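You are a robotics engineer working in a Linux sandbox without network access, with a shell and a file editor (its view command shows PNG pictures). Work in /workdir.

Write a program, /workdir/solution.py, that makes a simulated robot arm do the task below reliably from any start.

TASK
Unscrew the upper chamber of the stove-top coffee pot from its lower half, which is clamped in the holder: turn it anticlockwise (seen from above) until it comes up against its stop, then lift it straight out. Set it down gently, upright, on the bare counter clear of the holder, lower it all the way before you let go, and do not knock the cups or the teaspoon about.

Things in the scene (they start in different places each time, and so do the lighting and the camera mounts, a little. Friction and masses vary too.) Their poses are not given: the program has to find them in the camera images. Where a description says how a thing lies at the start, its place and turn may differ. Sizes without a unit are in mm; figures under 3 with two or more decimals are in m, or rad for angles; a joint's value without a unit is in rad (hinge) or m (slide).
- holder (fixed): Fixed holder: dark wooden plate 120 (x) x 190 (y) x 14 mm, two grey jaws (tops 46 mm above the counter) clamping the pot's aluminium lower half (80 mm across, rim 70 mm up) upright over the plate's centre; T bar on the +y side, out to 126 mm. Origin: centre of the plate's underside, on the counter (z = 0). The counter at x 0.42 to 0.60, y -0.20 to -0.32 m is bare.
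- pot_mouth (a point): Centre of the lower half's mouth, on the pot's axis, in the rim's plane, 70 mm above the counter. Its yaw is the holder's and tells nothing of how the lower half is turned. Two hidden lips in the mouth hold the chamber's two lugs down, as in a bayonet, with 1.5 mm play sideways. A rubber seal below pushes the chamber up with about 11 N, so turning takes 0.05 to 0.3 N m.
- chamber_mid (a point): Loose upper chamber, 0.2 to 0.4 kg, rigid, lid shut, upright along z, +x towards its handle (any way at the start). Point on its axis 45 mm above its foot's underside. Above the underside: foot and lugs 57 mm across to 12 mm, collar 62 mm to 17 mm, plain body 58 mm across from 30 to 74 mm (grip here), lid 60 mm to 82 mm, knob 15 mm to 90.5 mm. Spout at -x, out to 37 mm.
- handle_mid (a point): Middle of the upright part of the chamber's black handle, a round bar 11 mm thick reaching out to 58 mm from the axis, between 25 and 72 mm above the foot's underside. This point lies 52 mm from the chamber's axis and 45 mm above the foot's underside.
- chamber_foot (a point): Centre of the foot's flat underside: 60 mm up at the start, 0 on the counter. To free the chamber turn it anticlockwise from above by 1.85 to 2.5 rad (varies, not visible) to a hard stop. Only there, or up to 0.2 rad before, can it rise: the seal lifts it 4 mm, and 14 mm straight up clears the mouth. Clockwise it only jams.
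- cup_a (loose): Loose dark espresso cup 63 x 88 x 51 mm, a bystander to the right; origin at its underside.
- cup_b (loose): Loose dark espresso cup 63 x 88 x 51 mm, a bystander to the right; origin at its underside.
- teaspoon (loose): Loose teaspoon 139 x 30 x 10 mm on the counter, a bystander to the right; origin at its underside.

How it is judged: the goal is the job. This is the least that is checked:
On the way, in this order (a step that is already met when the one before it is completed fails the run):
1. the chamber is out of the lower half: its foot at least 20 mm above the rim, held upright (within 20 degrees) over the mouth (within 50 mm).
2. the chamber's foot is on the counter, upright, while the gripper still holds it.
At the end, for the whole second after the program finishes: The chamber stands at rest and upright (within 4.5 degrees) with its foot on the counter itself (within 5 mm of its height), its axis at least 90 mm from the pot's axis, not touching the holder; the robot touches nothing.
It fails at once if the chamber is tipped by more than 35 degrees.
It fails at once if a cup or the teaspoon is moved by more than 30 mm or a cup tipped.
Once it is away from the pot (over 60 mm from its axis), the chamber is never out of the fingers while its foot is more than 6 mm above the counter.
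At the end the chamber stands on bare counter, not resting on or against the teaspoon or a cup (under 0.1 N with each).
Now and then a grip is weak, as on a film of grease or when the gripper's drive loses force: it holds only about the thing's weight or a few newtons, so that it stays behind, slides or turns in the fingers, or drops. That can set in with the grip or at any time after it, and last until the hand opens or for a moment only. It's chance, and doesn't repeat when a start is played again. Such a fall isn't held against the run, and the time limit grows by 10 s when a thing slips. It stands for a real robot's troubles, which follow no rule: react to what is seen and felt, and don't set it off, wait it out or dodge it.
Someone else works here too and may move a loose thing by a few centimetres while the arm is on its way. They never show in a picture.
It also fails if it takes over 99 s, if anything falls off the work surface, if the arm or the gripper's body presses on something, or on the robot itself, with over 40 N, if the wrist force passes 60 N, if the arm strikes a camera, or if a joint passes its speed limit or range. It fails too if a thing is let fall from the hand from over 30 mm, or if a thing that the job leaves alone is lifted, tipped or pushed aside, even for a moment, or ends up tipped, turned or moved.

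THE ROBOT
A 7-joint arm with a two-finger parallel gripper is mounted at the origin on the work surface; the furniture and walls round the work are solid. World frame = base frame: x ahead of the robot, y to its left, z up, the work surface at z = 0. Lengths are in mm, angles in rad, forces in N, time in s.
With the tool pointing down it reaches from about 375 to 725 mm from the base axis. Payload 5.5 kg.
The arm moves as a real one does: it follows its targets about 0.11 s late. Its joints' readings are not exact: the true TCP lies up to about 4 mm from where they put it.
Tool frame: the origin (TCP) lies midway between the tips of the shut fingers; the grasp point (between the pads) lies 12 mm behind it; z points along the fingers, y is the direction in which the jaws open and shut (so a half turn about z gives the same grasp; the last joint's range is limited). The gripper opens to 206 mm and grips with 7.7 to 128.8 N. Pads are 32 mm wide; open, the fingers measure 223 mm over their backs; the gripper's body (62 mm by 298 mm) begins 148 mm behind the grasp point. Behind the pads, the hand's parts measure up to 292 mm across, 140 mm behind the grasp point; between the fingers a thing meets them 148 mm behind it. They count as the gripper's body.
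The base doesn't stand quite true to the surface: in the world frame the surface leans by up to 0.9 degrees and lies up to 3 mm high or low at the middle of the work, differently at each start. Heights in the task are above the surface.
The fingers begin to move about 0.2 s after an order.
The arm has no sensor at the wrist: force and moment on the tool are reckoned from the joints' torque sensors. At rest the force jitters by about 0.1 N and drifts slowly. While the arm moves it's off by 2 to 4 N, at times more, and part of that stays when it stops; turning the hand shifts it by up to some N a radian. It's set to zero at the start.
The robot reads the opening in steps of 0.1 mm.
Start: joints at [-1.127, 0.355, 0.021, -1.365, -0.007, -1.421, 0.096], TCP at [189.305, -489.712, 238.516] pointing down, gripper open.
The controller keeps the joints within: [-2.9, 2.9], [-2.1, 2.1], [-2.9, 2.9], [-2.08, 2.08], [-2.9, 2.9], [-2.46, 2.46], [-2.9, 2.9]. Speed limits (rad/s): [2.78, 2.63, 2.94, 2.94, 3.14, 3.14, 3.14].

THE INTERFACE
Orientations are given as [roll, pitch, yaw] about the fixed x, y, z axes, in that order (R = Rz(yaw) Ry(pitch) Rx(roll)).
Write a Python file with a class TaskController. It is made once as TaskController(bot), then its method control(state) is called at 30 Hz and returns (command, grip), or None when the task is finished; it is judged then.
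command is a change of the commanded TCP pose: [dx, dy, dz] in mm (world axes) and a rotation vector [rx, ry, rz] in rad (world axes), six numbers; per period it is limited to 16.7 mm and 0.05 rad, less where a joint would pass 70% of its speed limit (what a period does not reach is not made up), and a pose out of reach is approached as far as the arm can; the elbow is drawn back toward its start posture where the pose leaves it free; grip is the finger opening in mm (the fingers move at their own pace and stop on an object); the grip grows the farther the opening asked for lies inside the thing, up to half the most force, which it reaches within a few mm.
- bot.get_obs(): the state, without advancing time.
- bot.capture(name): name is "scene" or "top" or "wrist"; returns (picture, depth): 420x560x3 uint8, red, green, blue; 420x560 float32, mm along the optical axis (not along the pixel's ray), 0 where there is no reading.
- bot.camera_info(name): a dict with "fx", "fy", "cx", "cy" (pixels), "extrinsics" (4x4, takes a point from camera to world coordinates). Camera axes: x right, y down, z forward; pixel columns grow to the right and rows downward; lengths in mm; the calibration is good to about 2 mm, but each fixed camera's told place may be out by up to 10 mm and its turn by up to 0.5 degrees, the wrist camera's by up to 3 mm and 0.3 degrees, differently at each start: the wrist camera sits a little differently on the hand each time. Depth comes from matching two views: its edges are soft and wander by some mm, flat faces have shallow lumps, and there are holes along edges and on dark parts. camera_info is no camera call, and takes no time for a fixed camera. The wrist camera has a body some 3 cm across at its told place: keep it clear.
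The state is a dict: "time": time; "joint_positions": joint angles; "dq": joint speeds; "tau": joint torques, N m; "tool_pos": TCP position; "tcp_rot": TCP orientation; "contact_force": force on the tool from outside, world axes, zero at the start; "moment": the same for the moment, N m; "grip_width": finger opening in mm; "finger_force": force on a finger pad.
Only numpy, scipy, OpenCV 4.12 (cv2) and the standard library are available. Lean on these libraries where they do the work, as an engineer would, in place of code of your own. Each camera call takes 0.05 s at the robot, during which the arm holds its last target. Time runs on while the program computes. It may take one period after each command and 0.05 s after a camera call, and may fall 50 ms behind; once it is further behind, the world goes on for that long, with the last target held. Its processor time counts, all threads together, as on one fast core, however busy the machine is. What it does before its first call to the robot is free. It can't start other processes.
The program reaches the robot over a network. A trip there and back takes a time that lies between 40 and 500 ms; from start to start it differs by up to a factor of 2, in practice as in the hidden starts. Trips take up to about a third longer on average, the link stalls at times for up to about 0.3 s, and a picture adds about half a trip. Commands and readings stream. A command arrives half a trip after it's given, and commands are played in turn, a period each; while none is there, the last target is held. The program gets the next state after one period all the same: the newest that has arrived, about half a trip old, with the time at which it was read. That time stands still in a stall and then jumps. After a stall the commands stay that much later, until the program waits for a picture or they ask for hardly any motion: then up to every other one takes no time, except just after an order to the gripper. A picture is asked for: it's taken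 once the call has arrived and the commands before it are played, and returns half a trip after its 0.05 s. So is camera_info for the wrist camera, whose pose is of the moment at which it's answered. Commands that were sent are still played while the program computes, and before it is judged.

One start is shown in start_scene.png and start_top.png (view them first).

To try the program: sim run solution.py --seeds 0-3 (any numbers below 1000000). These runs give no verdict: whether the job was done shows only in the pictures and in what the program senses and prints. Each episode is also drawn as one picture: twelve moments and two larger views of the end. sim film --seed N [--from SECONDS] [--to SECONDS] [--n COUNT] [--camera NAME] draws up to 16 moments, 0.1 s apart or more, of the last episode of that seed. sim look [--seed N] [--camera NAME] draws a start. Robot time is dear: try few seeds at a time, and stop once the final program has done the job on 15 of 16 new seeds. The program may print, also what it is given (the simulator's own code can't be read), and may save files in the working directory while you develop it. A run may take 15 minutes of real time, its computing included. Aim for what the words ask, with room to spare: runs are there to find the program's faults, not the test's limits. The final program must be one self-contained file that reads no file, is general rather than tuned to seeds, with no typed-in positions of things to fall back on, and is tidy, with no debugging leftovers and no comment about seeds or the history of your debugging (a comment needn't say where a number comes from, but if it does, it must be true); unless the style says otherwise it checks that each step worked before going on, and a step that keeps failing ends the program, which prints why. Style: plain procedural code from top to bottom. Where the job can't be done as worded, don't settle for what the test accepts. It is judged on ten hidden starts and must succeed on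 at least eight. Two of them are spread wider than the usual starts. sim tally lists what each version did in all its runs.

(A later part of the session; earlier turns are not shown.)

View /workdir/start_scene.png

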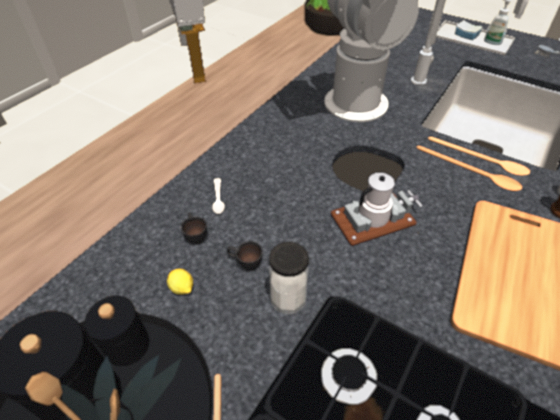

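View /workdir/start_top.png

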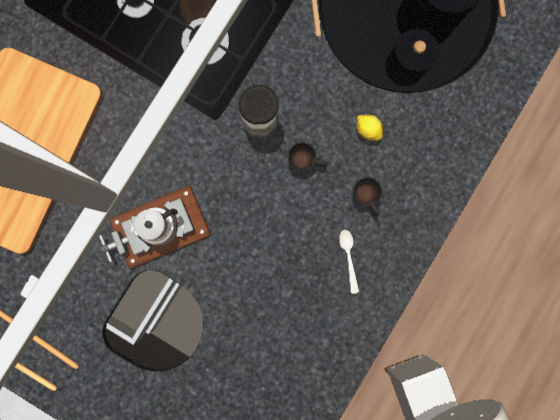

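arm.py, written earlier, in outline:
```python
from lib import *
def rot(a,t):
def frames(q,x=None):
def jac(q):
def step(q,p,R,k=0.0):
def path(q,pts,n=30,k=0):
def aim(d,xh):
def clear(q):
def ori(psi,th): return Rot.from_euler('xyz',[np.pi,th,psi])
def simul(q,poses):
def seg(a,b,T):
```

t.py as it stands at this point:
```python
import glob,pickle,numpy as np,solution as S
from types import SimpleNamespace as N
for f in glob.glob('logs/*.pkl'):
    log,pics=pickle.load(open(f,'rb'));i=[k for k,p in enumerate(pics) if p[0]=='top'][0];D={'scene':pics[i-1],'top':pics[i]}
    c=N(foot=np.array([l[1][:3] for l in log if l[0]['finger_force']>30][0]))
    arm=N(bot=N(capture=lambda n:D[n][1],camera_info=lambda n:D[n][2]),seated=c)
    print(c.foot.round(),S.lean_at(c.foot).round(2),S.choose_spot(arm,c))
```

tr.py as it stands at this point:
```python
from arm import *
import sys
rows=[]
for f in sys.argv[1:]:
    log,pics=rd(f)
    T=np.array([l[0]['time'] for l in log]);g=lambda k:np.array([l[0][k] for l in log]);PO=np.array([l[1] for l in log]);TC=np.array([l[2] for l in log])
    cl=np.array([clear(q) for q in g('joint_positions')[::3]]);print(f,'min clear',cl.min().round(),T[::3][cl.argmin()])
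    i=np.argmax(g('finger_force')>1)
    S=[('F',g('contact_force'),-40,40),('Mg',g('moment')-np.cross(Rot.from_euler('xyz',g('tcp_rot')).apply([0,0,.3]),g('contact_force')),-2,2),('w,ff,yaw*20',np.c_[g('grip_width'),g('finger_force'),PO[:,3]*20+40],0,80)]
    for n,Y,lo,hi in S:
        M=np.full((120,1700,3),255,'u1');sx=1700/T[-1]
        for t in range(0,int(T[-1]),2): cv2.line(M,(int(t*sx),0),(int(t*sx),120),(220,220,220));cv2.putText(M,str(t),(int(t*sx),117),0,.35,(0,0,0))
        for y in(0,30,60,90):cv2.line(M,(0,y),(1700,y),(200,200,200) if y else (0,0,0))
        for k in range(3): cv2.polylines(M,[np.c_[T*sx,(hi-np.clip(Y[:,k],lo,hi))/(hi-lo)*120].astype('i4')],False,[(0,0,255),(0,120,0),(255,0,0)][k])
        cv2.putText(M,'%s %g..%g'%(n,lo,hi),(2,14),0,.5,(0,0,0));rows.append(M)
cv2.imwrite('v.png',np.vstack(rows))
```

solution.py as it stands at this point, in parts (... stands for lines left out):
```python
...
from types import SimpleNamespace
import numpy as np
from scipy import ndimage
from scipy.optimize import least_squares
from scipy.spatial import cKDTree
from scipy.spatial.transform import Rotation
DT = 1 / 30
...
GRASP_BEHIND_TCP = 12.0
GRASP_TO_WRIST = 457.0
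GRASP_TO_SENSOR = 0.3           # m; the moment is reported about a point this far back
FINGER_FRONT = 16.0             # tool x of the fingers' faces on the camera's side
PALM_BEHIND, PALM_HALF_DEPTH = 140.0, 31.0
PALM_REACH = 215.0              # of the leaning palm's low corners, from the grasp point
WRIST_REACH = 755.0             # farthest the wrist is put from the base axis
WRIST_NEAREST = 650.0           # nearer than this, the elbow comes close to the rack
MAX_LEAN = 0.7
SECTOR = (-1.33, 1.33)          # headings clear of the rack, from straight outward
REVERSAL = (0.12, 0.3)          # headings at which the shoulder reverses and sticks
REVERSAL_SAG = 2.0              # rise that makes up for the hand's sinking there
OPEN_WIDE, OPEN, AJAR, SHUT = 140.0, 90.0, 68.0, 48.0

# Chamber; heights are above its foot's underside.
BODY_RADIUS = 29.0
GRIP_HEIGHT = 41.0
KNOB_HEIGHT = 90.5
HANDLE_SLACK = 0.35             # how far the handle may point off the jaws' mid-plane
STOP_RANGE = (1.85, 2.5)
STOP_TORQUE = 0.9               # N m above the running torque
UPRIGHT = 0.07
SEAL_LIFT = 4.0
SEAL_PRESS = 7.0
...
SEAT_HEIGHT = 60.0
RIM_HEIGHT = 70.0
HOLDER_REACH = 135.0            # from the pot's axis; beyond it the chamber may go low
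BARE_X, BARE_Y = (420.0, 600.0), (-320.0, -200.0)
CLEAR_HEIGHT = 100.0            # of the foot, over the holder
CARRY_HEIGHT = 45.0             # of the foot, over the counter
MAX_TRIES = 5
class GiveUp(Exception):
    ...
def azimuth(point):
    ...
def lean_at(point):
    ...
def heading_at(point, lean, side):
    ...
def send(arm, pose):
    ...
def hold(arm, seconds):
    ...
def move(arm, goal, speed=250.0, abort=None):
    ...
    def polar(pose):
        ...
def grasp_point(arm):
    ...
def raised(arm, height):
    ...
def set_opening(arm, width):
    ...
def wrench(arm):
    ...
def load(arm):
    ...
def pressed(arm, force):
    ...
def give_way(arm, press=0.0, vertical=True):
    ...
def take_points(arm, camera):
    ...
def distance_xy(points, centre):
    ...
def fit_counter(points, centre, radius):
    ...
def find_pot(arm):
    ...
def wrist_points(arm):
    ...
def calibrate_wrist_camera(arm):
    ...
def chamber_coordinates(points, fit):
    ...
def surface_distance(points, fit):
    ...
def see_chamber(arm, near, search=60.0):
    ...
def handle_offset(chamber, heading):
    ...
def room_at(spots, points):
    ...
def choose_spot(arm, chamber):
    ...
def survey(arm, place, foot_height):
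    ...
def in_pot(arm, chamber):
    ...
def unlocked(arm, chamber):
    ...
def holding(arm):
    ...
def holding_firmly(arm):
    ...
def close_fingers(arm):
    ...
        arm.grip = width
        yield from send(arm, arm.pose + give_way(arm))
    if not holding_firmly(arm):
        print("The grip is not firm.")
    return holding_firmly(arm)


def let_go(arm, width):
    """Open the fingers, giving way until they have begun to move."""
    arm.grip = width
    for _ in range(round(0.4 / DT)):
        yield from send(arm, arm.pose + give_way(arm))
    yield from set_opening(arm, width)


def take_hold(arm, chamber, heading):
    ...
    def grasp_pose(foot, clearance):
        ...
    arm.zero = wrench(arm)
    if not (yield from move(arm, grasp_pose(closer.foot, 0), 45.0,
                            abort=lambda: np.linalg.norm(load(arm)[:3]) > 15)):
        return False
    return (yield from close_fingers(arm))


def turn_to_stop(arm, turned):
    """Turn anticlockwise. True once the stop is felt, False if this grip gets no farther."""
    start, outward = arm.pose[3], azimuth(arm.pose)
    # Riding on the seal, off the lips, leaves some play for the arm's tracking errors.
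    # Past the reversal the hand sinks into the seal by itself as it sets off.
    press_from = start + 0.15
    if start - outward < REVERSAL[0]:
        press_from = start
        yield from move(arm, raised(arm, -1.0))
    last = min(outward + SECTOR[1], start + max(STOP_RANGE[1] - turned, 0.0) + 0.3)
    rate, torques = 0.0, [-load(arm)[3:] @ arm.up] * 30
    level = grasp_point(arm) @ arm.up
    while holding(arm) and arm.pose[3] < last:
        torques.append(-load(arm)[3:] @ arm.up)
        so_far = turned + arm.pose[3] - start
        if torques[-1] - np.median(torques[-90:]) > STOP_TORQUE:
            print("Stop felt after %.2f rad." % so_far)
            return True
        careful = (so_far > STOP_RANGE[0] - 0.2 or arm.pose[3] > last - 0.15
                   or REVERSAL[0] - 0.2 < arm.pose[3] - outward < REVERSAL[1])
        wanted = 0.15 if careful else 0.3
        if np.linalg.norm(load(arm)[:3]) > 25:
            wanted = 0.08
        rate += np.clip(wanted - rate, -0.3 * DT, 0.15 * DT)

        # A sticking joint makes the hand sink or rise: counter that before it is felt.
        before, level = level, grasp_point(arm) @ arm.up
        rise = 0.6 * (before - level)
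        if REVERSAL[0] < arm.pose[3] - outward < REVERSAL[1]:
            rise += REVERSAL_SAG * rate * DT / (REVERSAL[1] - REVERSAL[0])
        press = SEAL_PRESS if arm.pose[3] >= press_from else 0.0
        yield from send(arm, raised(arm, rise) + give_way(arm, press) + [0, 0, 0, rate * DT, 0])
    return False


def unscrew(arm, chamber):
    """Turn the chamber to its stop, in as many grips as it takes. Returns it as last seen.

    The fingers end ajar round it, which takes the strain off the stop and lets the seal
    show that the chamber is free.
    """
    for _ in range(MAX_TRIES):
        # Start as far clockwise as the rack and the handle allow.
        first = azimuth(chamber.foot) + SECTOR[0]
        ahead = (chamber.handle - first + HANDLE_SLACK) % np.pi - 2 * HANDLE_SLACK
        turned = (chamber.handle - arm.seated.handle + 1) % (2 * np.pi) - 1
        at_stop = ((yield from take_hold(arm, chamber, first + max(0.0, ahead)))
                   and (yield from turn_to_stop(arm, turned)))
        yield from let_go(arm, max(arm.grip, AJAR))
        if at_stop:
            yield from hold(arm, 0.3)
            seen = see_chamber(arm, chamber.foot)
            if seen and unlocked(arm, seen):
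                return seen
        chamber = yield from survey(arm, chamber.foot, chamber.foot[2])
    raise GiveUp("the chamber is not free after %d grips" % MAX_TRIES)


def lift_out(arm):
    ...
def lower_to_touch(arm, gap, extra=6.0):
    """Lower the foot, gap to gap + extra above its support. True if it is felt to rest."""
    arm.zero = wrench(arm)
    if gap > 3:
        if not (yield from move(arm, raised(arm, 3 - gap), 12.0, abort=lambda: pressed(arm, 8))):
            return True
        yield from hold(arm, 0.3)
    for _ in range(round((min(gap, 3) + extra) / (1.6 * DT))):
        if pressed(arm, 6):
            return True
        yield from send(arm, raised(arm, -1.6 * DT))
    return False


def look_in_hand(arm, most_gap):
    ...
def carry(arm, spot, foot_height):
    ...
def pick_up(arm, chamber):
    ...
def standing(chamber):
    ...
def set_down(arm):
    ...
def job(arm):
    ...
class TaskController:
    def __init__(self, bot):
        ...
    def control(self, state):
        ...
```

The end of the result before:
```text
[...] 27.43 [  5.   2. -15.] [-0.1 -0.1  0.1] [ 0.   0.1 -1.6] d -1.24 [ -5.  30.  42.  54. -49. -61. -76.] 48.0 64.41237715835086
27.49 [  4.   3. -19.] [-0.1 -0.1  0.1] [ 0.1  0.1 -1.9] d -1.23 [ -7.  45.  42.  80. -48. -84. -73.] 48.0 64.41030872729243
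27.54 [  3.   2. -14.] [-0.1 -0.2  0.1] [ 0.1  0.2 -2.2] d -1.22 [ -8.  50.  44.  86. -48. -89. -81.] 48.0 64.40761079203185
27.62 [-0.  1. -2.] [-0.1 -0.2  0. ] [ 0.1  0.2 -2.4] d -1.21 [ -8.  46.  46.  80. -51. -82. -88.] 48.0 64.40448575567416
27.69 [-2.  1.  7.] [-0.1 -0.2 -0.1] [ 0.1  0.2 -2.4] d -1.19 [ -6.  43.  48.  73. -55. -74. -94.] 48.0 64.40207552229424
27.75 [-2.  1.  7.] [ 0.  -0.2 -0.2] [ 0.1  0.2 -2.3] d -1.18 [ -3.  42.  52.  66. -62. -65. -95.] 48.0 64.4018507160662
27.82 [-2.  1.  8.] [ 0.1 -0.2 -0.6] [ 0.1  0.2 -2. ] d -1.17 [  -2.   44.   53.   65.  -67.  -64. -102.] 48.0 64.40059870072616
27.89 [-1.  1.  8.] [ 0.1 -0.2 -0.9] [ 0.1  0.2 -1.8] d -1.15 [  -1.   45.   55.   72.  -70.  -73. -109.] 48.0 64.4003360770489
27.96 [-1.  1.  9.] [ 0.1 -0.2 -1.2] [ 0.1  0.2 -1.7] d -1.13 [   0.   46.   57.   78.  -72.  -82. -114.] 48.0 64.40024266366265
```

```bash
cd /workdir; cat > t.py <<'E'
from arm import *
import glob
np.set_printoptions(suppress=True,linewidth=220)
log,_=rd('logs/12633_1818.stream')
def arr(log):
    g=lambda k:np.array([l[0][k] for l in log]);Z=Rot.from_euler('xyz',g('tcp_rot')).apply([0,0,1])
    return g('time'),g('contact_force'),g('tool_pos')-12*Z,np.array([l[1] for l in log]),g('dq'),g('finger_force')
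T,F,G,PO,DQ,FF=arr(log);I=np.nonzero((T>14.7)&(T<16.5))[0];i0=I[0]
for i in I: print('%.2f'%T[i],F[i].round(0),(G[i]-G[i0]).round(1),(PO[i,:3]-PO[i0,:3]).round(1),'d %.3f'%(PO[i,3]-np.arctan2(PO[i,1],PO[i,0])),(DQ[i]*1000).round(),log[i][3],FF[i].round())
for f in glob.glob('logs/*.pkl'):
    T,F,G,PO,DQ,FF=arr(pickle.load(open(f,'rb'))[0]);r=np.gradient(PO[:,3])*30
    for i in np.nonzero((np.diff(T)>.12)&(FF[1:]>30)&(r[1:]>.05)&(abs(np.diff(PO[:,0]))<.3))[0]:
        print(f,T[i],'gap %.2f rate %.2f d %.2f'%(T[i+1]-T[i],r[i],PO[i,3]-np.arctan2(PO[i,1],PO[i,0])),F[i:i+25,2].min().round(),F[i:i+25,2].max().round(),(DQ[i:i+24:2,6]*1000).round())
E
python3 t.py; sim tally | tail -20
```

```text
14.73 [-0. -5.  8.] [0. 0. 0.] [0. 0. 0.] d 1.153 [  61.  -73.  -49. -159.  -33.  147. -226.] 48.0 64.0
14.77 [-0. -5.  8.] [ 0. -0.  0.] [ 0. -0.  0.] d 1.163 [  61.  -73.  -49. -159.  -33.  148. -226.] 48.0 64.0
14.80 [-1. -5.  8.] [-0. -0.  0.] [ 0. -0.  0.] d 1.173 [  62.  -74.  -49. -160.  -34.  148. -226.] 48.0 64.0
14.82 [-1. -5.  8.] [-0. -0.  0.] [ 0. -0.  0.] d 1.183 [  60.  -74.  -50. -160.  -33.  148. -226.] 48.0 64.0
14.85 [-0. -5.  9.] [-0. -0. -0.] [ 0. -0.  0.] d 1.193 [  61.  -74.  -50. -160.  -32.  148. -226.] 48.0 64.0
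14.90 [-1. -5.  8.] [-0. -0. -0.] [ 0. -0.  0.] d 1.202 [  60.  -74.  -50. -161.  -33.  150. -227.] 48.0 64.0
14.93 [-1. -5.  8.] [ 0. -0.  0.] [ 0. -0.  0.] d 1.212 [  59.  -75.  -51. -161.  -33.  150. -226.] 48.0 64.0
14.97 [-1. -5.  8.] [ 0.  -0.1  0. ] [ 0. -0.  0.] d 1.221 [  59.  -75.  -50. -159.  -32.  150. -226.] 48.0 64.0
14.98 [-1. -5.  8.] [-0.  -0.1  0. ] [ 0.  -0.1  0. ] d 1.229 [  60.  -75.  -50. -161.  -32.  151. -226.] 48.0 64.0
15.03 [-1. -5.  8.] [ 0.  -0.1  0. ] [ 0.  -0.1  0. ] d 1.238 [  60.  -76.  -51. -162.  -31.  152. -226.] 48.0 64.0
15.05 [-1. -5.  8.] [ 0.  -0.1  0. ] [ 0.  -0.1  0. ] d 1.246 [  59.  -75.  -51. -161.  -32.  152. -225.] 48.0 64.0
15.07 [-0. -5.  8.] [ 0.  -0.1  0. ] [ 0.  -0.1  0. ] d 1.253 [  59.  -74.  -50. -160.  -32.  152. -224.] 48.0 64.0
15.07 [-0. -5.  8.] [ 0.  -0.1  0. ] [ 0.  -0.1  0. ] d 1.261 [  59.  -74.  -50. -160.  -32.  152. -224.] 48.0 64.0
15.07 [-0. -5.  8.] [ 0.  -0.1  0. ] [ 0.  -0.1  0. ] d 1.268 [  59.  -74.  -50. -160.  -32.  152. -224.] 48.0 64.0
15.07 [-0. -5.  8.] [ 0.  -0.1  0. ] [ 0.  -0.1  0. ] d 1.274 [  59.  -74.  -50. -160.  -32.  152. -224.] 48.0 64.0
15.23 [ 1. -5.  8.] [-0.1 -0.1  0.1] [ 0.  -0.1  0. ] d 1.281 [  50.  -60.  -45. -126.  -20.  116. -145.] 48.0 64.0
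15.27 [ 3. -4.  7.] [-0.2 -0.1  0.1] [ 0.  -0.1 -0. ] d 1.287 [ 37. -45. -33. -90. -15.  79. -84.] 48.0 64.0
15.30 [ 3. -5.  6.] [-0.2 -0.1  0.2] [ 0.1 -0.1 -0.1] d 1.292 [ 23. -26. -18. -50.  -9.  46. -48.] 48.0 64.0
15.32 [ 2. -6.  4.] [-0.2 -0.1  0.3] [ 0.1 -0.1 -0.1] d 1.298 [ 14. -17. -13. -31.  -4.  36. -62.] 48.0 64.0
15.37 [-1. -6.  5.] [-0.1 -0.1  0.3] [ 0.1 -0.1 -0.1] d 1.303 [  17.  -17.  -18.  -38.   -8.   46. -128.] 48.0 64.0
15.40 [-3. -4.  7.] [ 0.  -0.1  0.2] [ 0.1 -0.2 -0.1] d 1.308 [  26.  -29.  -29.  -68.  -12.   77. -152.] 48.0 64.0
15.43 [-3. -3.  8.] [ 0.1 -0.1  0.2] [ 0.1 -0.2 -0.1] d 1.313 [  36.  -42.  -39.  -95.  -11.  103. -154.] 48.0 64.0
15.47 [-2. -3.  8.] [ 0.1 -0.2  0.1] [ 0.1 -0.2 -0. ] d 1.318 [  44.  -50.  -48. -113.  -12.  118. -157.] 48.0 64.0
15.50 [-1. -2.  8.] [ 0.1 -0.2  0. ] [ 0.1 -0.2  0. ] d 1.323 [  49.  -54.  -52. -118.  -12.  121. -156.] 48.0 64.0
15.53 [-1. -2.  8.] [ 0.1 -0.2 -0. ] [ 0.1 -0.2  0. ] d 1.328 [  50.  -54.  -53. -117.  -13.  119. -154.] 48.0 64.0
15.57 [-0. -2.  8.] [ 0.1 -0.2  0. ] [ 0.1 -0.2  0. ] d 1.333 [  51.  -51.  -54. -107.  -11.  109. -148.] 48.0 64.0
15.61 [ 0. -2.  8.] [ 0.  -0.2  0.1] [ 0.1 -0.2 -0. ] d 1.338 [  50.  -45.  -53.  -93.   -9.   97. -141.] 48.0 64.0
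15.64 [-0. -3.  8.] [ 0.  -0.2  0.1] [ 0.1 -0.2  0. ] d 1.338 [  48.  -40.  -53.  -84.   -5.   90. -134.] 68.0 64.0
15.67 [-0. -3.  8.] [ 0.  -0.2  0.2] [ 0.1 -0.2  0.1] d 1.338 [  45.  -37.  -52.  -78.   -3.   86. -131.] 68.0 64.0
15.70 [ 0. -3.  7.] [ 0.  -0.2  0.2] [ 0.1 -0.2  0.1] d 1.338 [  44.  -33.  -52.  -73.   -0.   83. -129.] 68.0 64.0
15.73 [-0. -3.  6.] [ 0.  -0.2  0.2] [ 0.1 -0.2  0.1] d 1.338 [  42.  -32.  -51.  -71.   -0.   81. -128.] 68.0 64.0
15.77 [-0. -3.  6.] [ 0.1 -0.2  0.2] [ 0.1 -0.2  0.2] d 1.338 [  43.  -31.  -50.  -70.   -0.   80. -127.] 68.0 64.0
15.80 [-0. -3.  6.] [ 0.1 -0.2  0.2] [ 0.1 -0.2  0.2] d 1.338 [  43.  -32.  -50.  -71.    1.   81. -126.] 68.0 64.0
15.82 [-0. -3.  6.] [ 0.1 -0.2  0.2] [ 0.1 -0.2  0.2] d 1.338 [  41.  -32.  -49.  -70.   -0.   82. -126.] 68.0 64.0
15.88 [ 0. -3.  6.] [ 0.1 -0.2  0.2] [ 0.1 -0.2  0.2] d 1.338 [  41.  -32.  -50.  -72.    0.   82. -121.] 68.0 64.0
15.89 [ 0. -3.  6.] [ 0.1 -0.2  0.2] [ 0.1 -0.2  0.3] d 1.338 [  42.  -31.  -49.  -68.    1.   77. -107.] 68.0 64.0
15.93 [ 1. -1.  3.] [ 0.1 -0.2  0.2] [ 0.2 -0.2  0.3] d 1.338 [ 40. -19. -46. -45.   2.  54. -65.] 68.0 64.0
15.95 [0. 0. 2.] [ 0.1 -0.2  0.2] [ 0.2 -0.2  0.3] d 1.338 [ 38. -14. -45. -36.   2.  46. -56.] 68.0 64.0
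16.00 [-2.  3. -4.] [ 0.1 -0.3  0.3] [ 0.2 -0.2  0.3] d 1.338 [ 35.  -2. -40. -10.   1.  23. -42.] 68.0 64.0
16.03 [ -3.   4. -10.] [ 0.2 -0.3  0.3] [ 0.2 -0.2  0.3] d 1.338 [ 33.   0. -38.  -6.   2.  17. -33.] 68.0 64.0
16.07 [ 1. -1.  1.] [ 0.4 -0.5  0.6] [ 0.2 -0.2  0.3] d 1.338 [ 26.  -6. -45.  11.  -0.  14. -29.] 68.0 0.0
16.11 [ 0.  0. -0.] [ 0.5 -1.   0.8] [ 0.2 -0.2  0.3] d 1.338 [ 24.  -2. -56.   7.  -2.  10. -26.] 68.0 0.0
16.12 [ 1. -1.  1.] [ 0.5 -1.3  1. ] [ 0.2 -0.2  0.3] d 1.338 [ 24.   1. -59.  -2.   1.   9. -23.] 140.0 0.0
16.17 [ 1. -1.  1.] [ 0.5 -2.2  1.3] [ 0.2 -0.2  0.3] d 1.338 [ 22.  -0. -60.  -0.   0.   7. -22.] 140.0 0.0
16.19 [ 0. -1.  0.] [ 0.5 -2.8  1.6] [ 0.2 -0.2  0.3] d 1.338 [ 22.  -2. -58.   1.   0.   7. -22.] 140.0 0.0
16.23 [ 1. -1.  0.] [ 0.5 -3.4  1.9] [ 0.2 -0.2  0.3] d 1.338 [ 21.  -4. -55.  -0.  11.   6. -22.] 140.0 0.0
16.27 [ 1. -1.  1.] [ 0.4 -3.8  2.2] [ 0.2 -0.2  0.3] d 1.338 [ 22.  -5. -50.  -0.  35.   6. -21.] 140.0 0.0
16.30 [ 1. -1.  1.] [ 0.2 -3.8  2.3] [ 0.2 -0.2  0.3] d 1.338 [ 23.  -5. -46.  -0.  42.   7. -21.] 140.0 0.0
16.33 [ 1. -1.  0.] [-0.1 -3.7  2.3] [ 0.2 -0.2  0.3] d 1.338 [ 24.  -2. -42.  -0.  37.   6. -20.] 140.0 0.0
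16.36 [ 1. -1.  0.] [-0.2 -3.6  2.4] [ 0.2 -0.2  0.3] d 1.338 [ 25.  -1. -41.  -1.  34.   6. -20.] 140.0 0.0
16.39 [ 1. -1.  0.] [-0.4 -3.5  2.4] [ 0.2 -0.2  0.3] d 1.338 [ 26.  -0. -41.   2.  30.   6. -20.] 140.0 0.0
16.44 [ 1. -1. -0.] [-0.5 -3.4  2.5] [ 0.2 -0.2  0.3] d 1.338 [ 26.  -1. -41.  13.  30.   6. -19.] 140.0 0.0
16.48 [ 1. -1. -0.] [-0.3 -3.2  2.7] [ 0.2 -0.2  0.3] d 1.338 [ 26.  -0. -40.  20.  28.   6. -19.] 140.0 0.0
logs/12794_1917.pkl 16.7917 gap 0.17 rate 0.30 d 0.07 -18.0 10.0 [-250. -247. -151. -219. -241. -241. -252. -254. -255. -259. -258. -251.]
logs/12794_1917.pkl 18.9667 gap 0.18 rate 0.15 d 0.55 2.0 8.0 [-135. -134.  -87. -109. -127. -132. -133. -132. -132. -132. -132. -131.]
logs/12802_1743.pkl 14.9333 gap 0.23 rate 0.08 d 1.17 -30.0 -2.0 [-139.  -26.  -13.  -72.  -73.  -70.  -68.  -70.  -65.  -68.  -67.  -66.]
logs/12896_1476.pkl 12.1167 gap 0.13 rate 0.28 d -0.72 3.0 7.0 [-161.  -71.  -94. -162. -183. -201. -211. -216. -220. -223. -224. -226.]
logs/12896_1476.pkl 20.8583 gap 0.16 rate 0.15 d 1.12 6.0 7.0 [-125. -124. -124. -124. -125. -124. -124. -125. -124. -123. -124. -124.]
logs/12896_1476.pkl 40.7083 gap 0.38 rate 0.08 d -1.25 -7.0 -5.0 [   7.   -0.    0.  -36. -171. -289. -363. -462. -564. -647. -692. -692.]
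logs/13040_1696.pkl 14.0917 gap 0.12 rate 0.30 d -0.67 7.0 8.0 [-185. -169. -166. -183. -190. -194. -197. -199. -200. -202. -204. -207.]
logs/13057_1590.pkl 38.7167 gap 0.54 rate 0.06 d -0.93 -6.0 -2.0 [  23.   -0.   -0.   -0.  -42. -172. -254. -343. -416. -484. -530. -560.]
logs/12824_1660.pkl 12.9583 gap 0.17 rate 0.18 d -1.14 8.0 10.0 [ -49.  -60.  -64.  -71.  -77.  -82.  -87.  -94.  -99. -105. -112. -117.]
logs/12824_1660.pkl 43.475 gap 0.42 rate 0.20 d 0.21 -4.0 -1.0 [   0.   -0.   -0. -136. -323. -424. -529. -558. -487. -338. -146.  -54.]
logs/12869_1621.pkl 17.9083 gap 0.25 rate 0.25 d 1.20 3.0 8.0 [-223. -180. -133. -195. -213. -211. -202. -190. -179. -166. -153. -139.]
logs/12633_1818.pkl 15.075 gap 0.18 rate 0.19 d 1.27 -3.0 9.0 [-225.  -49. -102. -154. -161. -156. -141. -131. -118. -107.  -87.  -77.]
logs/12633_1818.pkl 30.875 gap 0.27 rate 0.15 d -0.77 6.0 7.0 [-104.  -49.  -56.  -92.  -99. -104. -106. -106. -107. -107. -108. -108.]
logs/12668_1860.pkl 22.025 gap 0.14 rate 0.14 d -1.23 -2.0 9.0 [ -69.  -38.  -34.  -63.  -76.  -83.  -89.  -98. -104. -111. -114. -123.]
logs/13150_1572.pkl 10.4833 gap 0.15 rate 0.17 d 0.53 11.0 15.0 [ -80.  -54.  -54.  -89. -102. -114. -121. -126. -133. -138. -144. -150.]
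logs/13150_1572.pkl 12.225 gap 0.17 rate 0.29 d 1.01 9.0 12.0 [-178. -156. -101. -157. -166. -165. -158. -149. -143. -133. -125. -119.]
logs/13150_1572.pkl 30.8417 gap 0.13 rate 0.15 d -0.16 9.0 10.0 [-115. -115.  -98. -111. -114. -115. -117. -114. -115. -114. -107. -103.]
logs/12792_1634.pkl 11.0167 gap 0.24 rate 0.08 d 0.68 8.0 30.0 [-74. -10. -42. -65. -66. -65. -64. -64. -63. -63. -68. -73.]
logs/13153_1660.pkl 26.8 gap 0.16 rate 0.20 d 0.03 -25.0 -5.0 [-250. -118.  -74. -120. -151. -158. -162. -161. -159. -158. -164. -168.]
logs/12959_1843.pkl 11.125 gap 0.26 rate 0.13 d 1.09 -9.0 32.0 [ -47.  -13.  -12.  -55.  -72.  -81.  -89.  -89. -108. -114. -120. -119.]
logs/12959_1843.pkl 12.475 gap 0.18 rate 0.15 d 1.26 7.0 9.0 [ -89. -107. -112. -114. -115. -116. -116. -117. -117. -117. -117. -118.]
versions 1-7: 12 runs
version 8, dev.py: 4 runs, on seeds 2-5; peak wrist force 38 N, highest fall 1 mm, largest shift of a thing to be left alone 0 mm
version 9, dev.py: 4 runs, on seeds 5-8; peak wrist force 41 N, highest fall 2 mm, largest shift of a thing to be left alone 0 mm
version 10, dev.py: 2 runs, on seeds 9-10; peak wrist force 44 N, highest fall 3 mm, largest shift of a thing to be left alone 0 mm
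version 11, dev.py: 2 runs, on seeds 9-10; peak wrist force 46 N, highest fall 46 mm, largest shift of a thing to be left alone 0 mm
version 12, dev.py: 2 runs, on seeds 9-10; peak wrist force 25 N, highest fall 57 mm, largest shift of a thing to be left alone 0 mm
version 13, dev.py: 1 runs, on seeds 10; peak wrist force 24 N, highest fall 30 mm, largest shift of a thing to be left alone 0 mm
version 14, solution.py: 6 runs, on seeds 100-105; peak wrist force 50 N, highest fall 1 mm, largest shift of a thing to be left alone 0 mm
version 15, dev.py: 2 runs, on seeds 100,105; peak wrist force 48 N, highest fall 1 mm, largest shift of a thing to be left alone 0 mm
version 16, dev.py: 3 runs, on seeds 100,105,200; peak wrist force 54 N, highest fall 1 mm, largest shift of a thing to be left alone 0 mm
version 17, solution.py: 8 runs, on seeds 200-207; peak wrist force 53 N, highest fall 2 mm, largest shift of a thing to be left alone 0 mm
version 18, dev.py: 4 runs, on seeds 105,200,204,207; peak wrist force 61 N, highest fall 2 mm, largest shift of a thing to be left alone 0 mm
version 19, dev.py: 1 runs, on seeds 200; peak wrist force 20 N, highest fall 2 mm, largest shift of a thing to be left alone 0 mm
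The program as it stands hasn't run.
```

```bash
cd /workdir; cat > ed.py <<'E'
s=open('solution.py').read()
def rep(a,b):
    global s
    assert s.count(a)==1,a
    s=s.replace(a,b)
a=s.index("def turn_to_stop");b=s.index("def unscrew")
s=s[:a]+'''def turn_to_stop(arm, turned):
    """Turn anticlockwise and let go. True if the stop was felt, False if this grip ran out.

    Joints stick when they set off, reverse or halt, and throw the hand a few mm off its
    path. So the turn sets off on a light grip, rides on the seal where there is some
    play, and halts only after the fingers have opened.
    """
    start, outward = arm.pose[3], azimuth(arm.pose)
    last = min(outward + SECTOR[1] - 0.03, start + max(STOP_RANGE[1] - turned, 0.0) + 0.3)
    rate, torques, at_stop = 0.0, [-load(arm)[3:] @ arm.up] * 30, False
    level = grasp_point(arm) @ arm.up
    while holding(arm) and arm.pose[3] < last and not at_stop:
        heading, so_far = arm.pose[3], turned + arm.pose[3] - start
        arm.grip = LIGHT if heading - start < 0.09 else SHUT
        careful = (so_far > STOP_RANGE[0] - 0.2 or heading > last - 0.15
                   or REVERSAL[0] - 0.2 < heading - outward < REVERSAL[1])
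        rate += np.clip((0.15 if careful else 0.3) - rate, -0.3 * DT, 0.15 * DT)

        # Counter the hand's sinking or rising before it is felt.
        before, level = level, grasp_point(arm) @ arm.up
        rise = 0.6 * (before - level)
        if REVERSAL[0] < heading - outward < REVERSAL[1]:
            rise += REVERSAL_SAG * rate * DT / (REVERSAL[1] - REVERSAL[0])
        yield from send(arm, raised(arm, rise) + give_way(arm, SEAL_PRESS) + [0, 0, 0, rate * DT, 0])

        torques.append(-load(arm)[3:] @ arm.up)
        at_stop = torques[-1] - np.median(torques[-90:]) > STOP_TORQUE
        if at_stop:
            print("Stop felt after %.2f rad." % so_far)
    yield from let_go(arm, AJAR, turning=rate)
    return at_stop


'''+s[b:]
rep('''def let_go(arm, width):
    """Open the fingers, giving way until they have begun to move."""''','''def let_go(arm, width, turning=0.0):
    """Open the fingers, giving way and turning on at that rate until they have begun to move."""''')
rep("""    for _ in range(round(0.4 / DT)):
        yield from send(arm, arm.pose + give_way(arm))
    yield from set_opening(arm, width)""","""    for _ in range(round(0.35 / DT)):
        yield from send(arm, arm.pose + give_way(arm) + [0, 0, 0, turning * DT, 0])
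    yield from set_opening(arm, width)""")
rep("        yield from let_go(arm, max(arm.grip, AJAR))\n","")
rep("OPEN_WIDE, OPEN, AJAR, SHUT = 140.0, 90.0, 68.0, 48.0","OPEN_WIDE, OPEN, AJAR, LIGHT, SHUT = 140.0, 90.0, 68.0, 57.2, 48.0")
rep("""            yield from hold(arm, 0.3)
            seen =""","""            yield from hold(arm, 0.6)
            seen =""")
open('solution.py','w').write(s)
E
python3 ed.py; cat solution.py tail.py > dev.py; sim run dev.py --seeds 200,105,101 | tee o.txt; python3 tr.py $(grep -o 'logs/.*stream' o.txt)
```

View /workdir/v.png

```text
seed 200: ran (50.28 s, 0.67 s of it while the program computed)
  peaks (forces smoothed over 0.04 s; joint_speed as a share of its limit): {'wrist_N': 17.83, 'joint_speed': 0.57}
  printed:
    /workdir/logs/12633_1818.stream
    Stop felt after 2.41 rad.
    The chamber stands on the counter.
seed 105: ran (60.17 s, 0.83 s of it while the program computed)
  peaks (forces smoothed over 0.04 s; joint_speed as a share of its limit): {'wrist_N': 29.3, 'joint_speed': 0.57}
  printed:
    /workdir/logs/12959_1843.stream
    The grip is not firm.
    Stop felt after 2.09 rad.
    The chamber stands on the counter.
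seed 101: ran (50.22 s, 0.65 s of it while the program computed)
  peaks (forces smoothed over 0.04 s; joint_speed as a share of its limit): {'wrist_N': 30.56, 'joint_speed': 0.53}
  printed:
    /workdir/logs/12803_1656.stream
    Stop felt after 2.12 rad.
    The chamber stands on the counter.
seed 101 drawn, picture: /workdir/pics/film_54_101.png
seed 105 drawn, picture: /workdir/pics/film_54_105.png
seed 200 drawn, picture: /workdir/pics/film_54_200.png
3 run
logs/12633_1818.stream min clear 39.0 26.3
logs/12959_1843.stream min clear 43.0 33.625
logs/12803_1656.stream min clear 33.0 24.9
```

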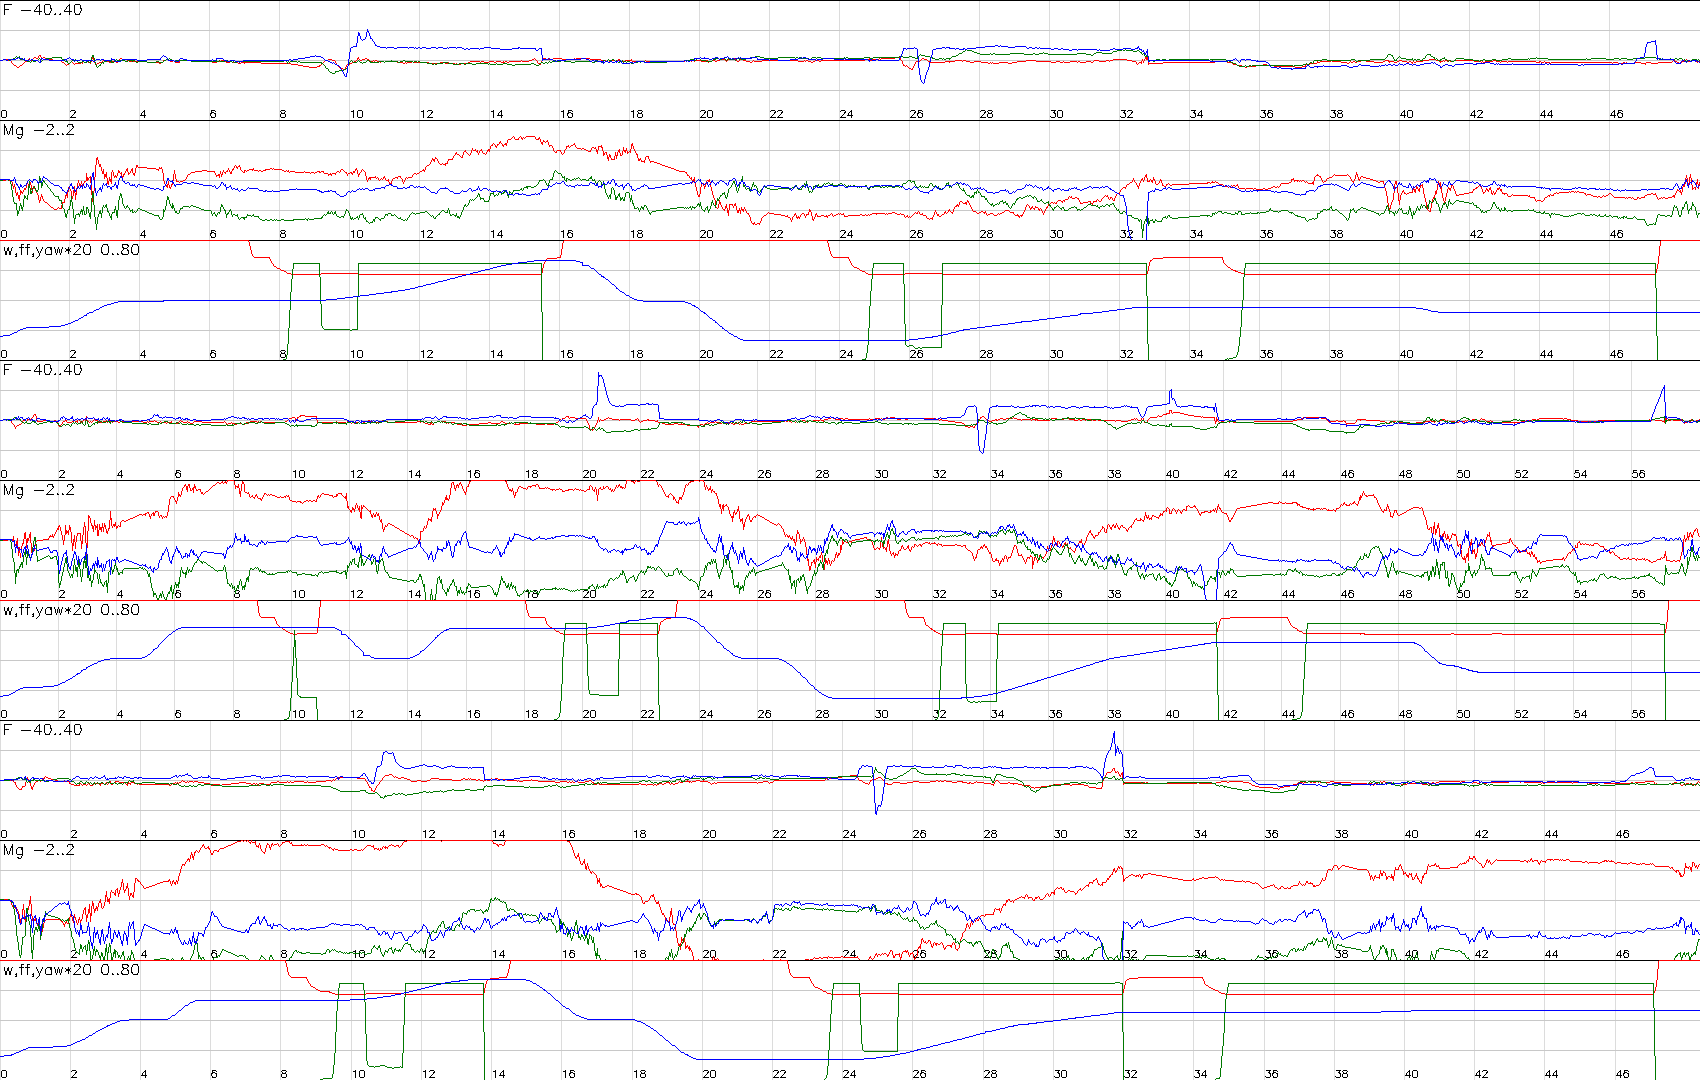

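```bash
cd /workdir; sim run solution.py --seeds 300-307 | grep -v -e printed: -e drawn
```

```text
seed 300: ran (41.13 s, 0.62 s of it while the program computed)
  peaks (forces smoothed over 0.04 s; joint_speed as a share of its limit): {'wrist_N': 22.07, 'joint_speed': 0.53}
    Stop felt after 2.22 rad.
    The chamber stands on the counter.
seed 301: ran (49.15 s, 0.64 s of it while the program computed)
  peaks (forces smoothed over 0.04 s; joint_speed as a share of its limit): {'wrist_N': 20.41, 'joint_speed': 0.42}
    Stop felt after 2.24 rad.
    The chamber stands on the counter.
seed 302: ran (38.26 s, 0.54 s of it while the program computed)
  peaks (forces smoothed over 0.04 s; joint_speed as a share of its limit): {'wrist_N': 19.1, 'joint_speed': 0.37}
    Stop felt after 1.97 rad.
    The chamber stands on the counter.
seed 303: ran (42.01 s, 0.59 s of it while the program computed)
  peaks (forces smoothed over 0.04 s; joint_speed as a share of its limit): {'wrist_N': 16.25, 'joint_speed': 0.43}
    Stop felt after 2.39 rad.
    The chamber stands on the counter.
seed 304: ran (50.86 s, 0.78 s of it while the program computed)
  peaks (forces smoothed over 0.04 s; joint_speed as a share of its limit): {'wrist_N': 21.63, 'joint_speed': 0.44}
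    Stop felt after 2.61 rad.
    The chamber stands on the counter.
seed 305: ran (67.6 s, 1.07 s of it while the program computed)
  peaks (forces smoothed over 0.04 s; joint_speed as a share of its limit): {'wrist_N': 31.58, 'joint_speed': 0.54}
    The grip is not firm.
    Stop felt after 2.35 rad.
    The grip is not firm.
    The chamber stands on the counter.
seed 306: ran (48.68 s, 0.7 s of it while the program computed)
  peaks (forces smoothed over 0.04 s; joint_speed as a share of its limit): {'wrist_N': 21.01, 'joint_speed': 0.42}
    Stop felt after 2.00 rad.
    The chamber stands on the counter.
seed 307: ran (39.5 s, 0.62 s of it while the program computed)
  peaks (forces smoothed over 0.04 s; joint_speed as a share of its limit): {'wrist_N': 27.66, 'joint_speed': 0.3}
    Stop felt after 2.03 rad.
    The chamber stands on the counter.
8 run
```

```bash
cd /workdir; sim run solution.py --seeds 308-315 | grep -v -e printed: -e drawn; sim tally | tail -3; python3 - <<'E'
import cv2,glob,numpy as np
ims=[]
for s in range(300,316):
    im=cv2.imread(glob.glob(f'pics/film_*_{s}.png')[0])[675:];im=cv2.resize(im,(640,240));cv2.putText(im,str(s),(5,235),0,.6,(0,255,255),2);ims.append(im)
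ims+=[ims[0]*0]*2
cv2.imwrite('v.png',np.vstack([np.hstack(ims[i:i+3]) for i in range(0,18,3)]))
E
```

View /workdir/v.png

```text
seed 308: ran (40.88 s, 0.62 s of it while the program computed)
  peaks (forces smoothed over 0.04 s; joint_speed as a share of its limit): {'wrist_N': 20.4, 'joint_speed': 0.37}
    Stop felt after 2.25 rad.
    The chamber stands on the counter.
seed 309: ran (48.51 s, 0.75 s of it while the program computed)
  peaks (forces smoothed over 0.04 s; joint_speed as a share of its limit): {'wrist_N': 23.7, 'joint_speed': 0.47}
    Stop felt after 2.09 rad.
    The chamber stands on the counter.
seed 310: ran (41.56 s, 0.59 s of it while the program computed)
  peaks (forces smoothed over 0.04 s; joint_speed as a share of its limit): {'wrist_N': 16.62, 'joint_speed': 0.26}
    Stop felt after 2.22 rad.
    The chamber stands on the counter.
seed 311: ran (47.19 s, 0.8 s of it while the program computed)
  peaks (forces smoothed over 0.04 s; joint_speed as a share of its limit): {'wrist_N': 18.97, 'joint_speed': 0.58}
    Stop felt after 2.02 rad.
    The chamber stands on the counter.
seed 312: ran (49.97 s, 0.76 s of it while the program computed)
  peaks (forces smoothed over 0.04 s; joint_speed as a share of its limit): {'wrist_N': 29.44, 'joint_speed': 0.56}
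    Stop felt after 2.30 rad.
    The chamber stands on the counter.
seed 313: ran (46.65 s, 0.74 s of it while the program computed)
  peaks (forces smoothed over 0.04 s; joint_speed as a share of its limit): {'wrist_N': 23.05, 'joint_speed': 0.58}
    Stop felt after 2.34 rad.
    The chamber stands on the counter.
seed 314: ran (49.38 s, 0.68 s of it while the program computed)
  peaks (forces smoothed over 0.04 s; joint_speed as a share of its limit): {'wrist_N': 26.41, 'joint_speed': 0.57}
    Stop felt after 2.13 rad.
    The chamber stands on the counter.
seed 315: ran (40.13 s, 0.56 s of it while the program computed)
  peaks (forces smoothed over 0.04 s; joint_speed as a share of its limit): {'wrist_N': 18.42, 'joint_speed': 0.35}
    Stop felt after 2.08 rad.
    The chamber stands on the counter.
8 run
version 19, dev.py: 1 runs, on seeds 200; peak wrist force 20 N, highest fall 2 mm, largest shift of a thing to be left alone 0 mm
version 20, dev.py: 3 runs, on seeds 101,105,200; peak wrist force 31 N, highest fall 2 mm, largest shift of a thing to be left alone 0 mm
version 21, solution.py as it stands: 16 runs, on seeds 300-315; peak wrist force 32 N, highest fall 2 mm, largest shift of a thing to be left alone 0 mm
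```

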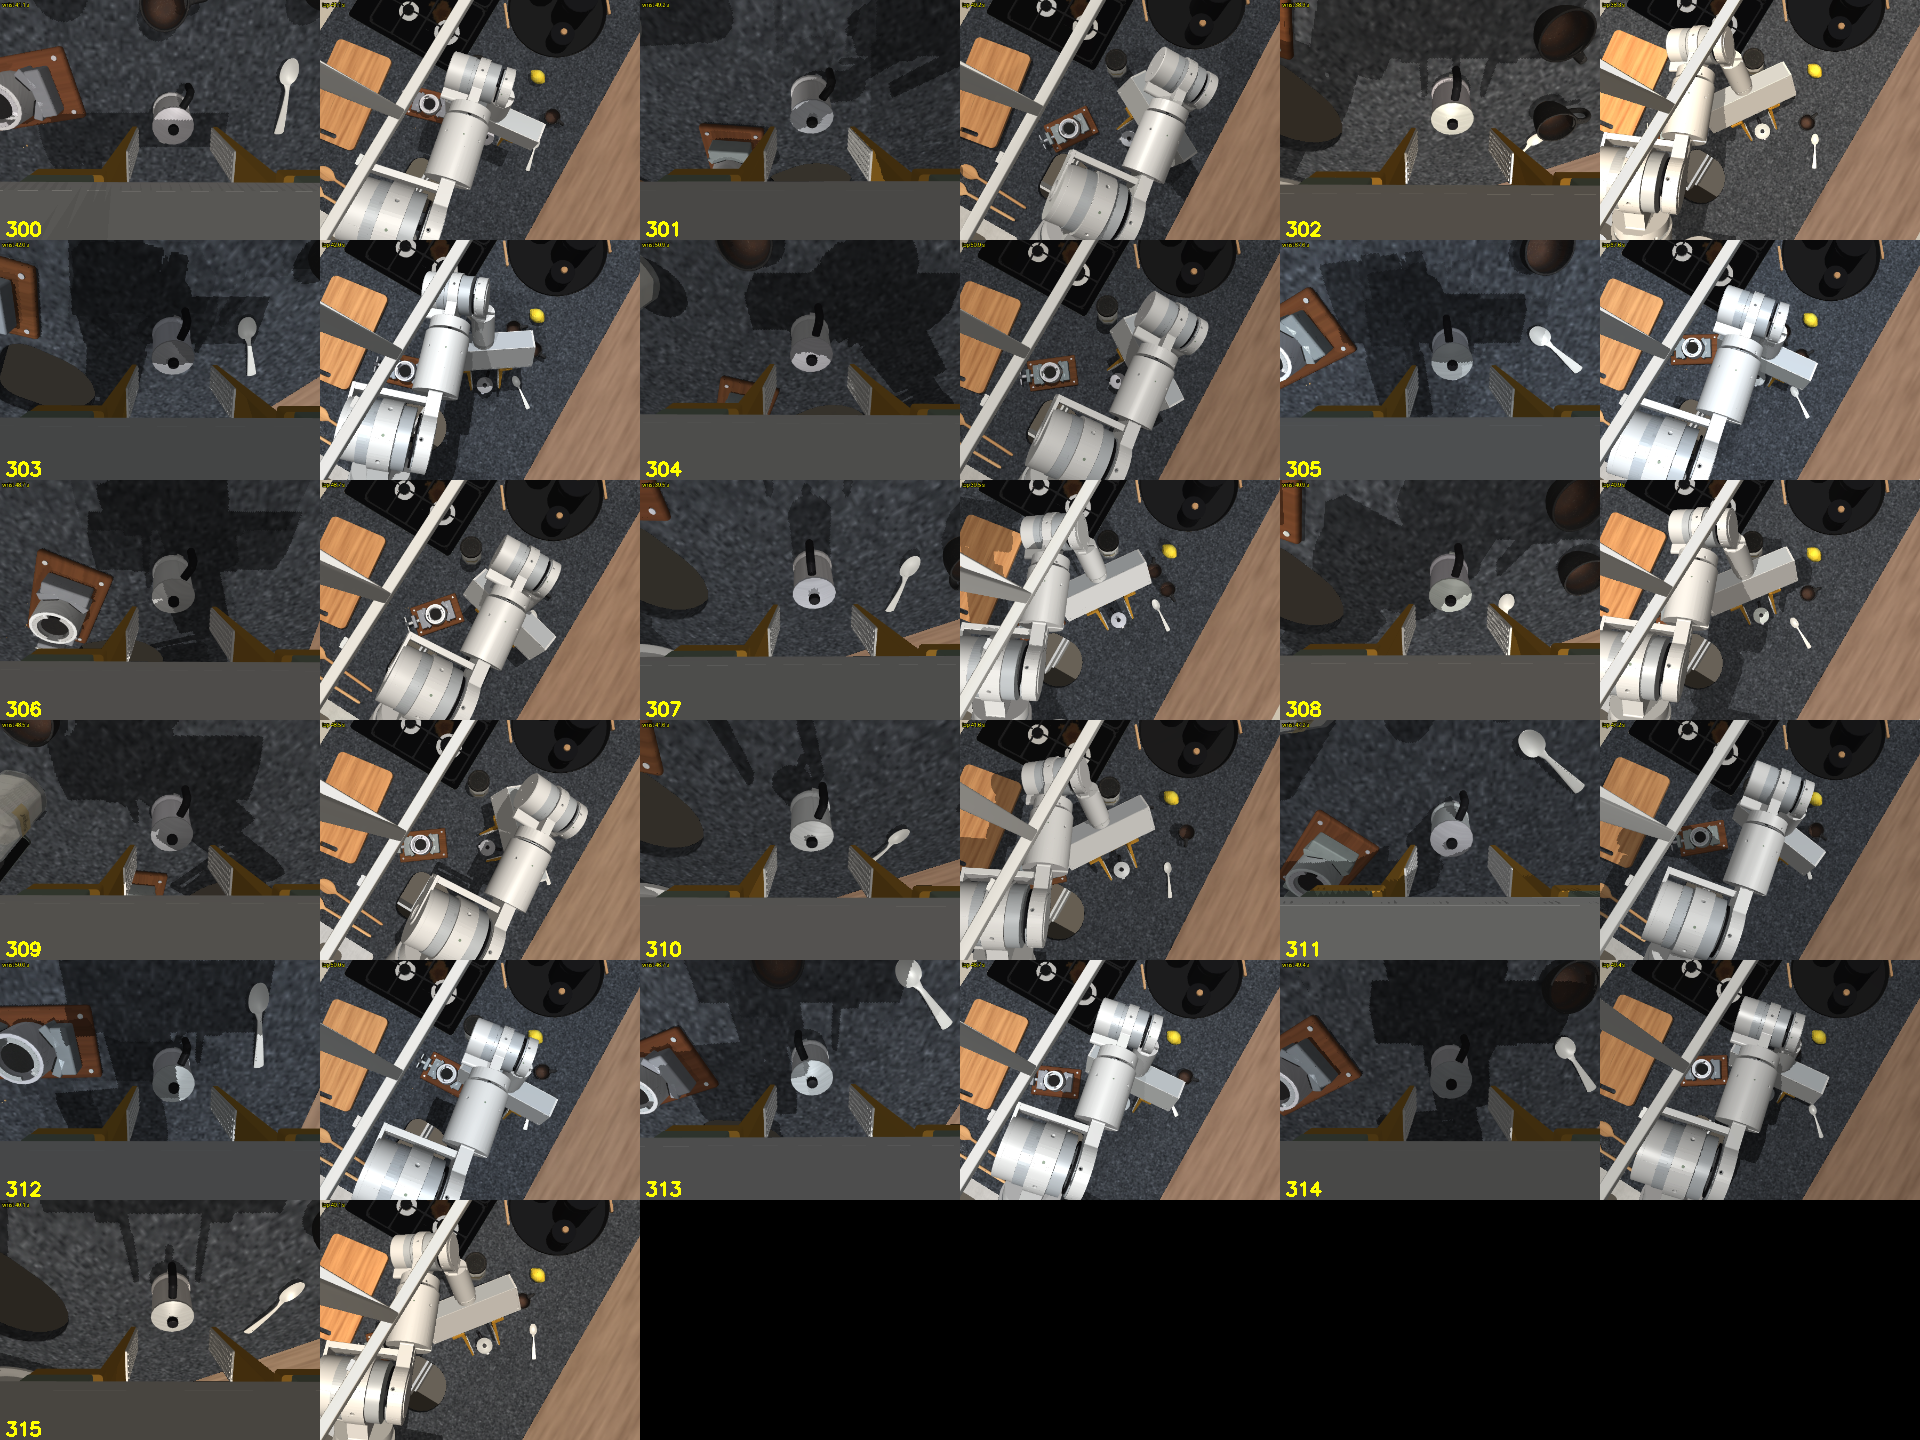

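```bash
cd /workdir; grep -nEi 'seed|debug|pickle|open\(|todo' solution.py; grep -n 'print(' solution.py; python3 - <<'E'
import re
s=open('solution.py').read()
print([n for n in set(re.findall(r'\b[A-Z][A-Z_]{2,}\b',s)+re.findall(r'def (\w+)',s)) if len(re.findall(r'\b'+n+r'\b',s))<2], len(s.splitlines()))
E
mkdir -p scratch; mv *.pkl logs *.sh o.txt v*.png v*.py t.py tr.py sp.py ed.py dev.py tail.py inj.py probe.py lib.py arm.py base.py kin.py scratch/; ls
```

```text
366:        print("The grip is not firm.")
425:            print("Stop felt after %.2f rad." % so_far)
484:            print("The chamber is out of the fingers.")
488:    print("The chamber is held but not seen: lowering it by feel.")
503:            print("The chamber dropped on the way.")
515:        print("The chamber is stuck in the mouth.")
524:    print("The grip is failing: putting the chamber back for a fresh one.")
607:                print("The chamber stands on the counter.")
630:            print("Giving up:", reason)
['control', '__init__'] 631
pics
scratch
solution.py
start_scene.png
start_top.png
```

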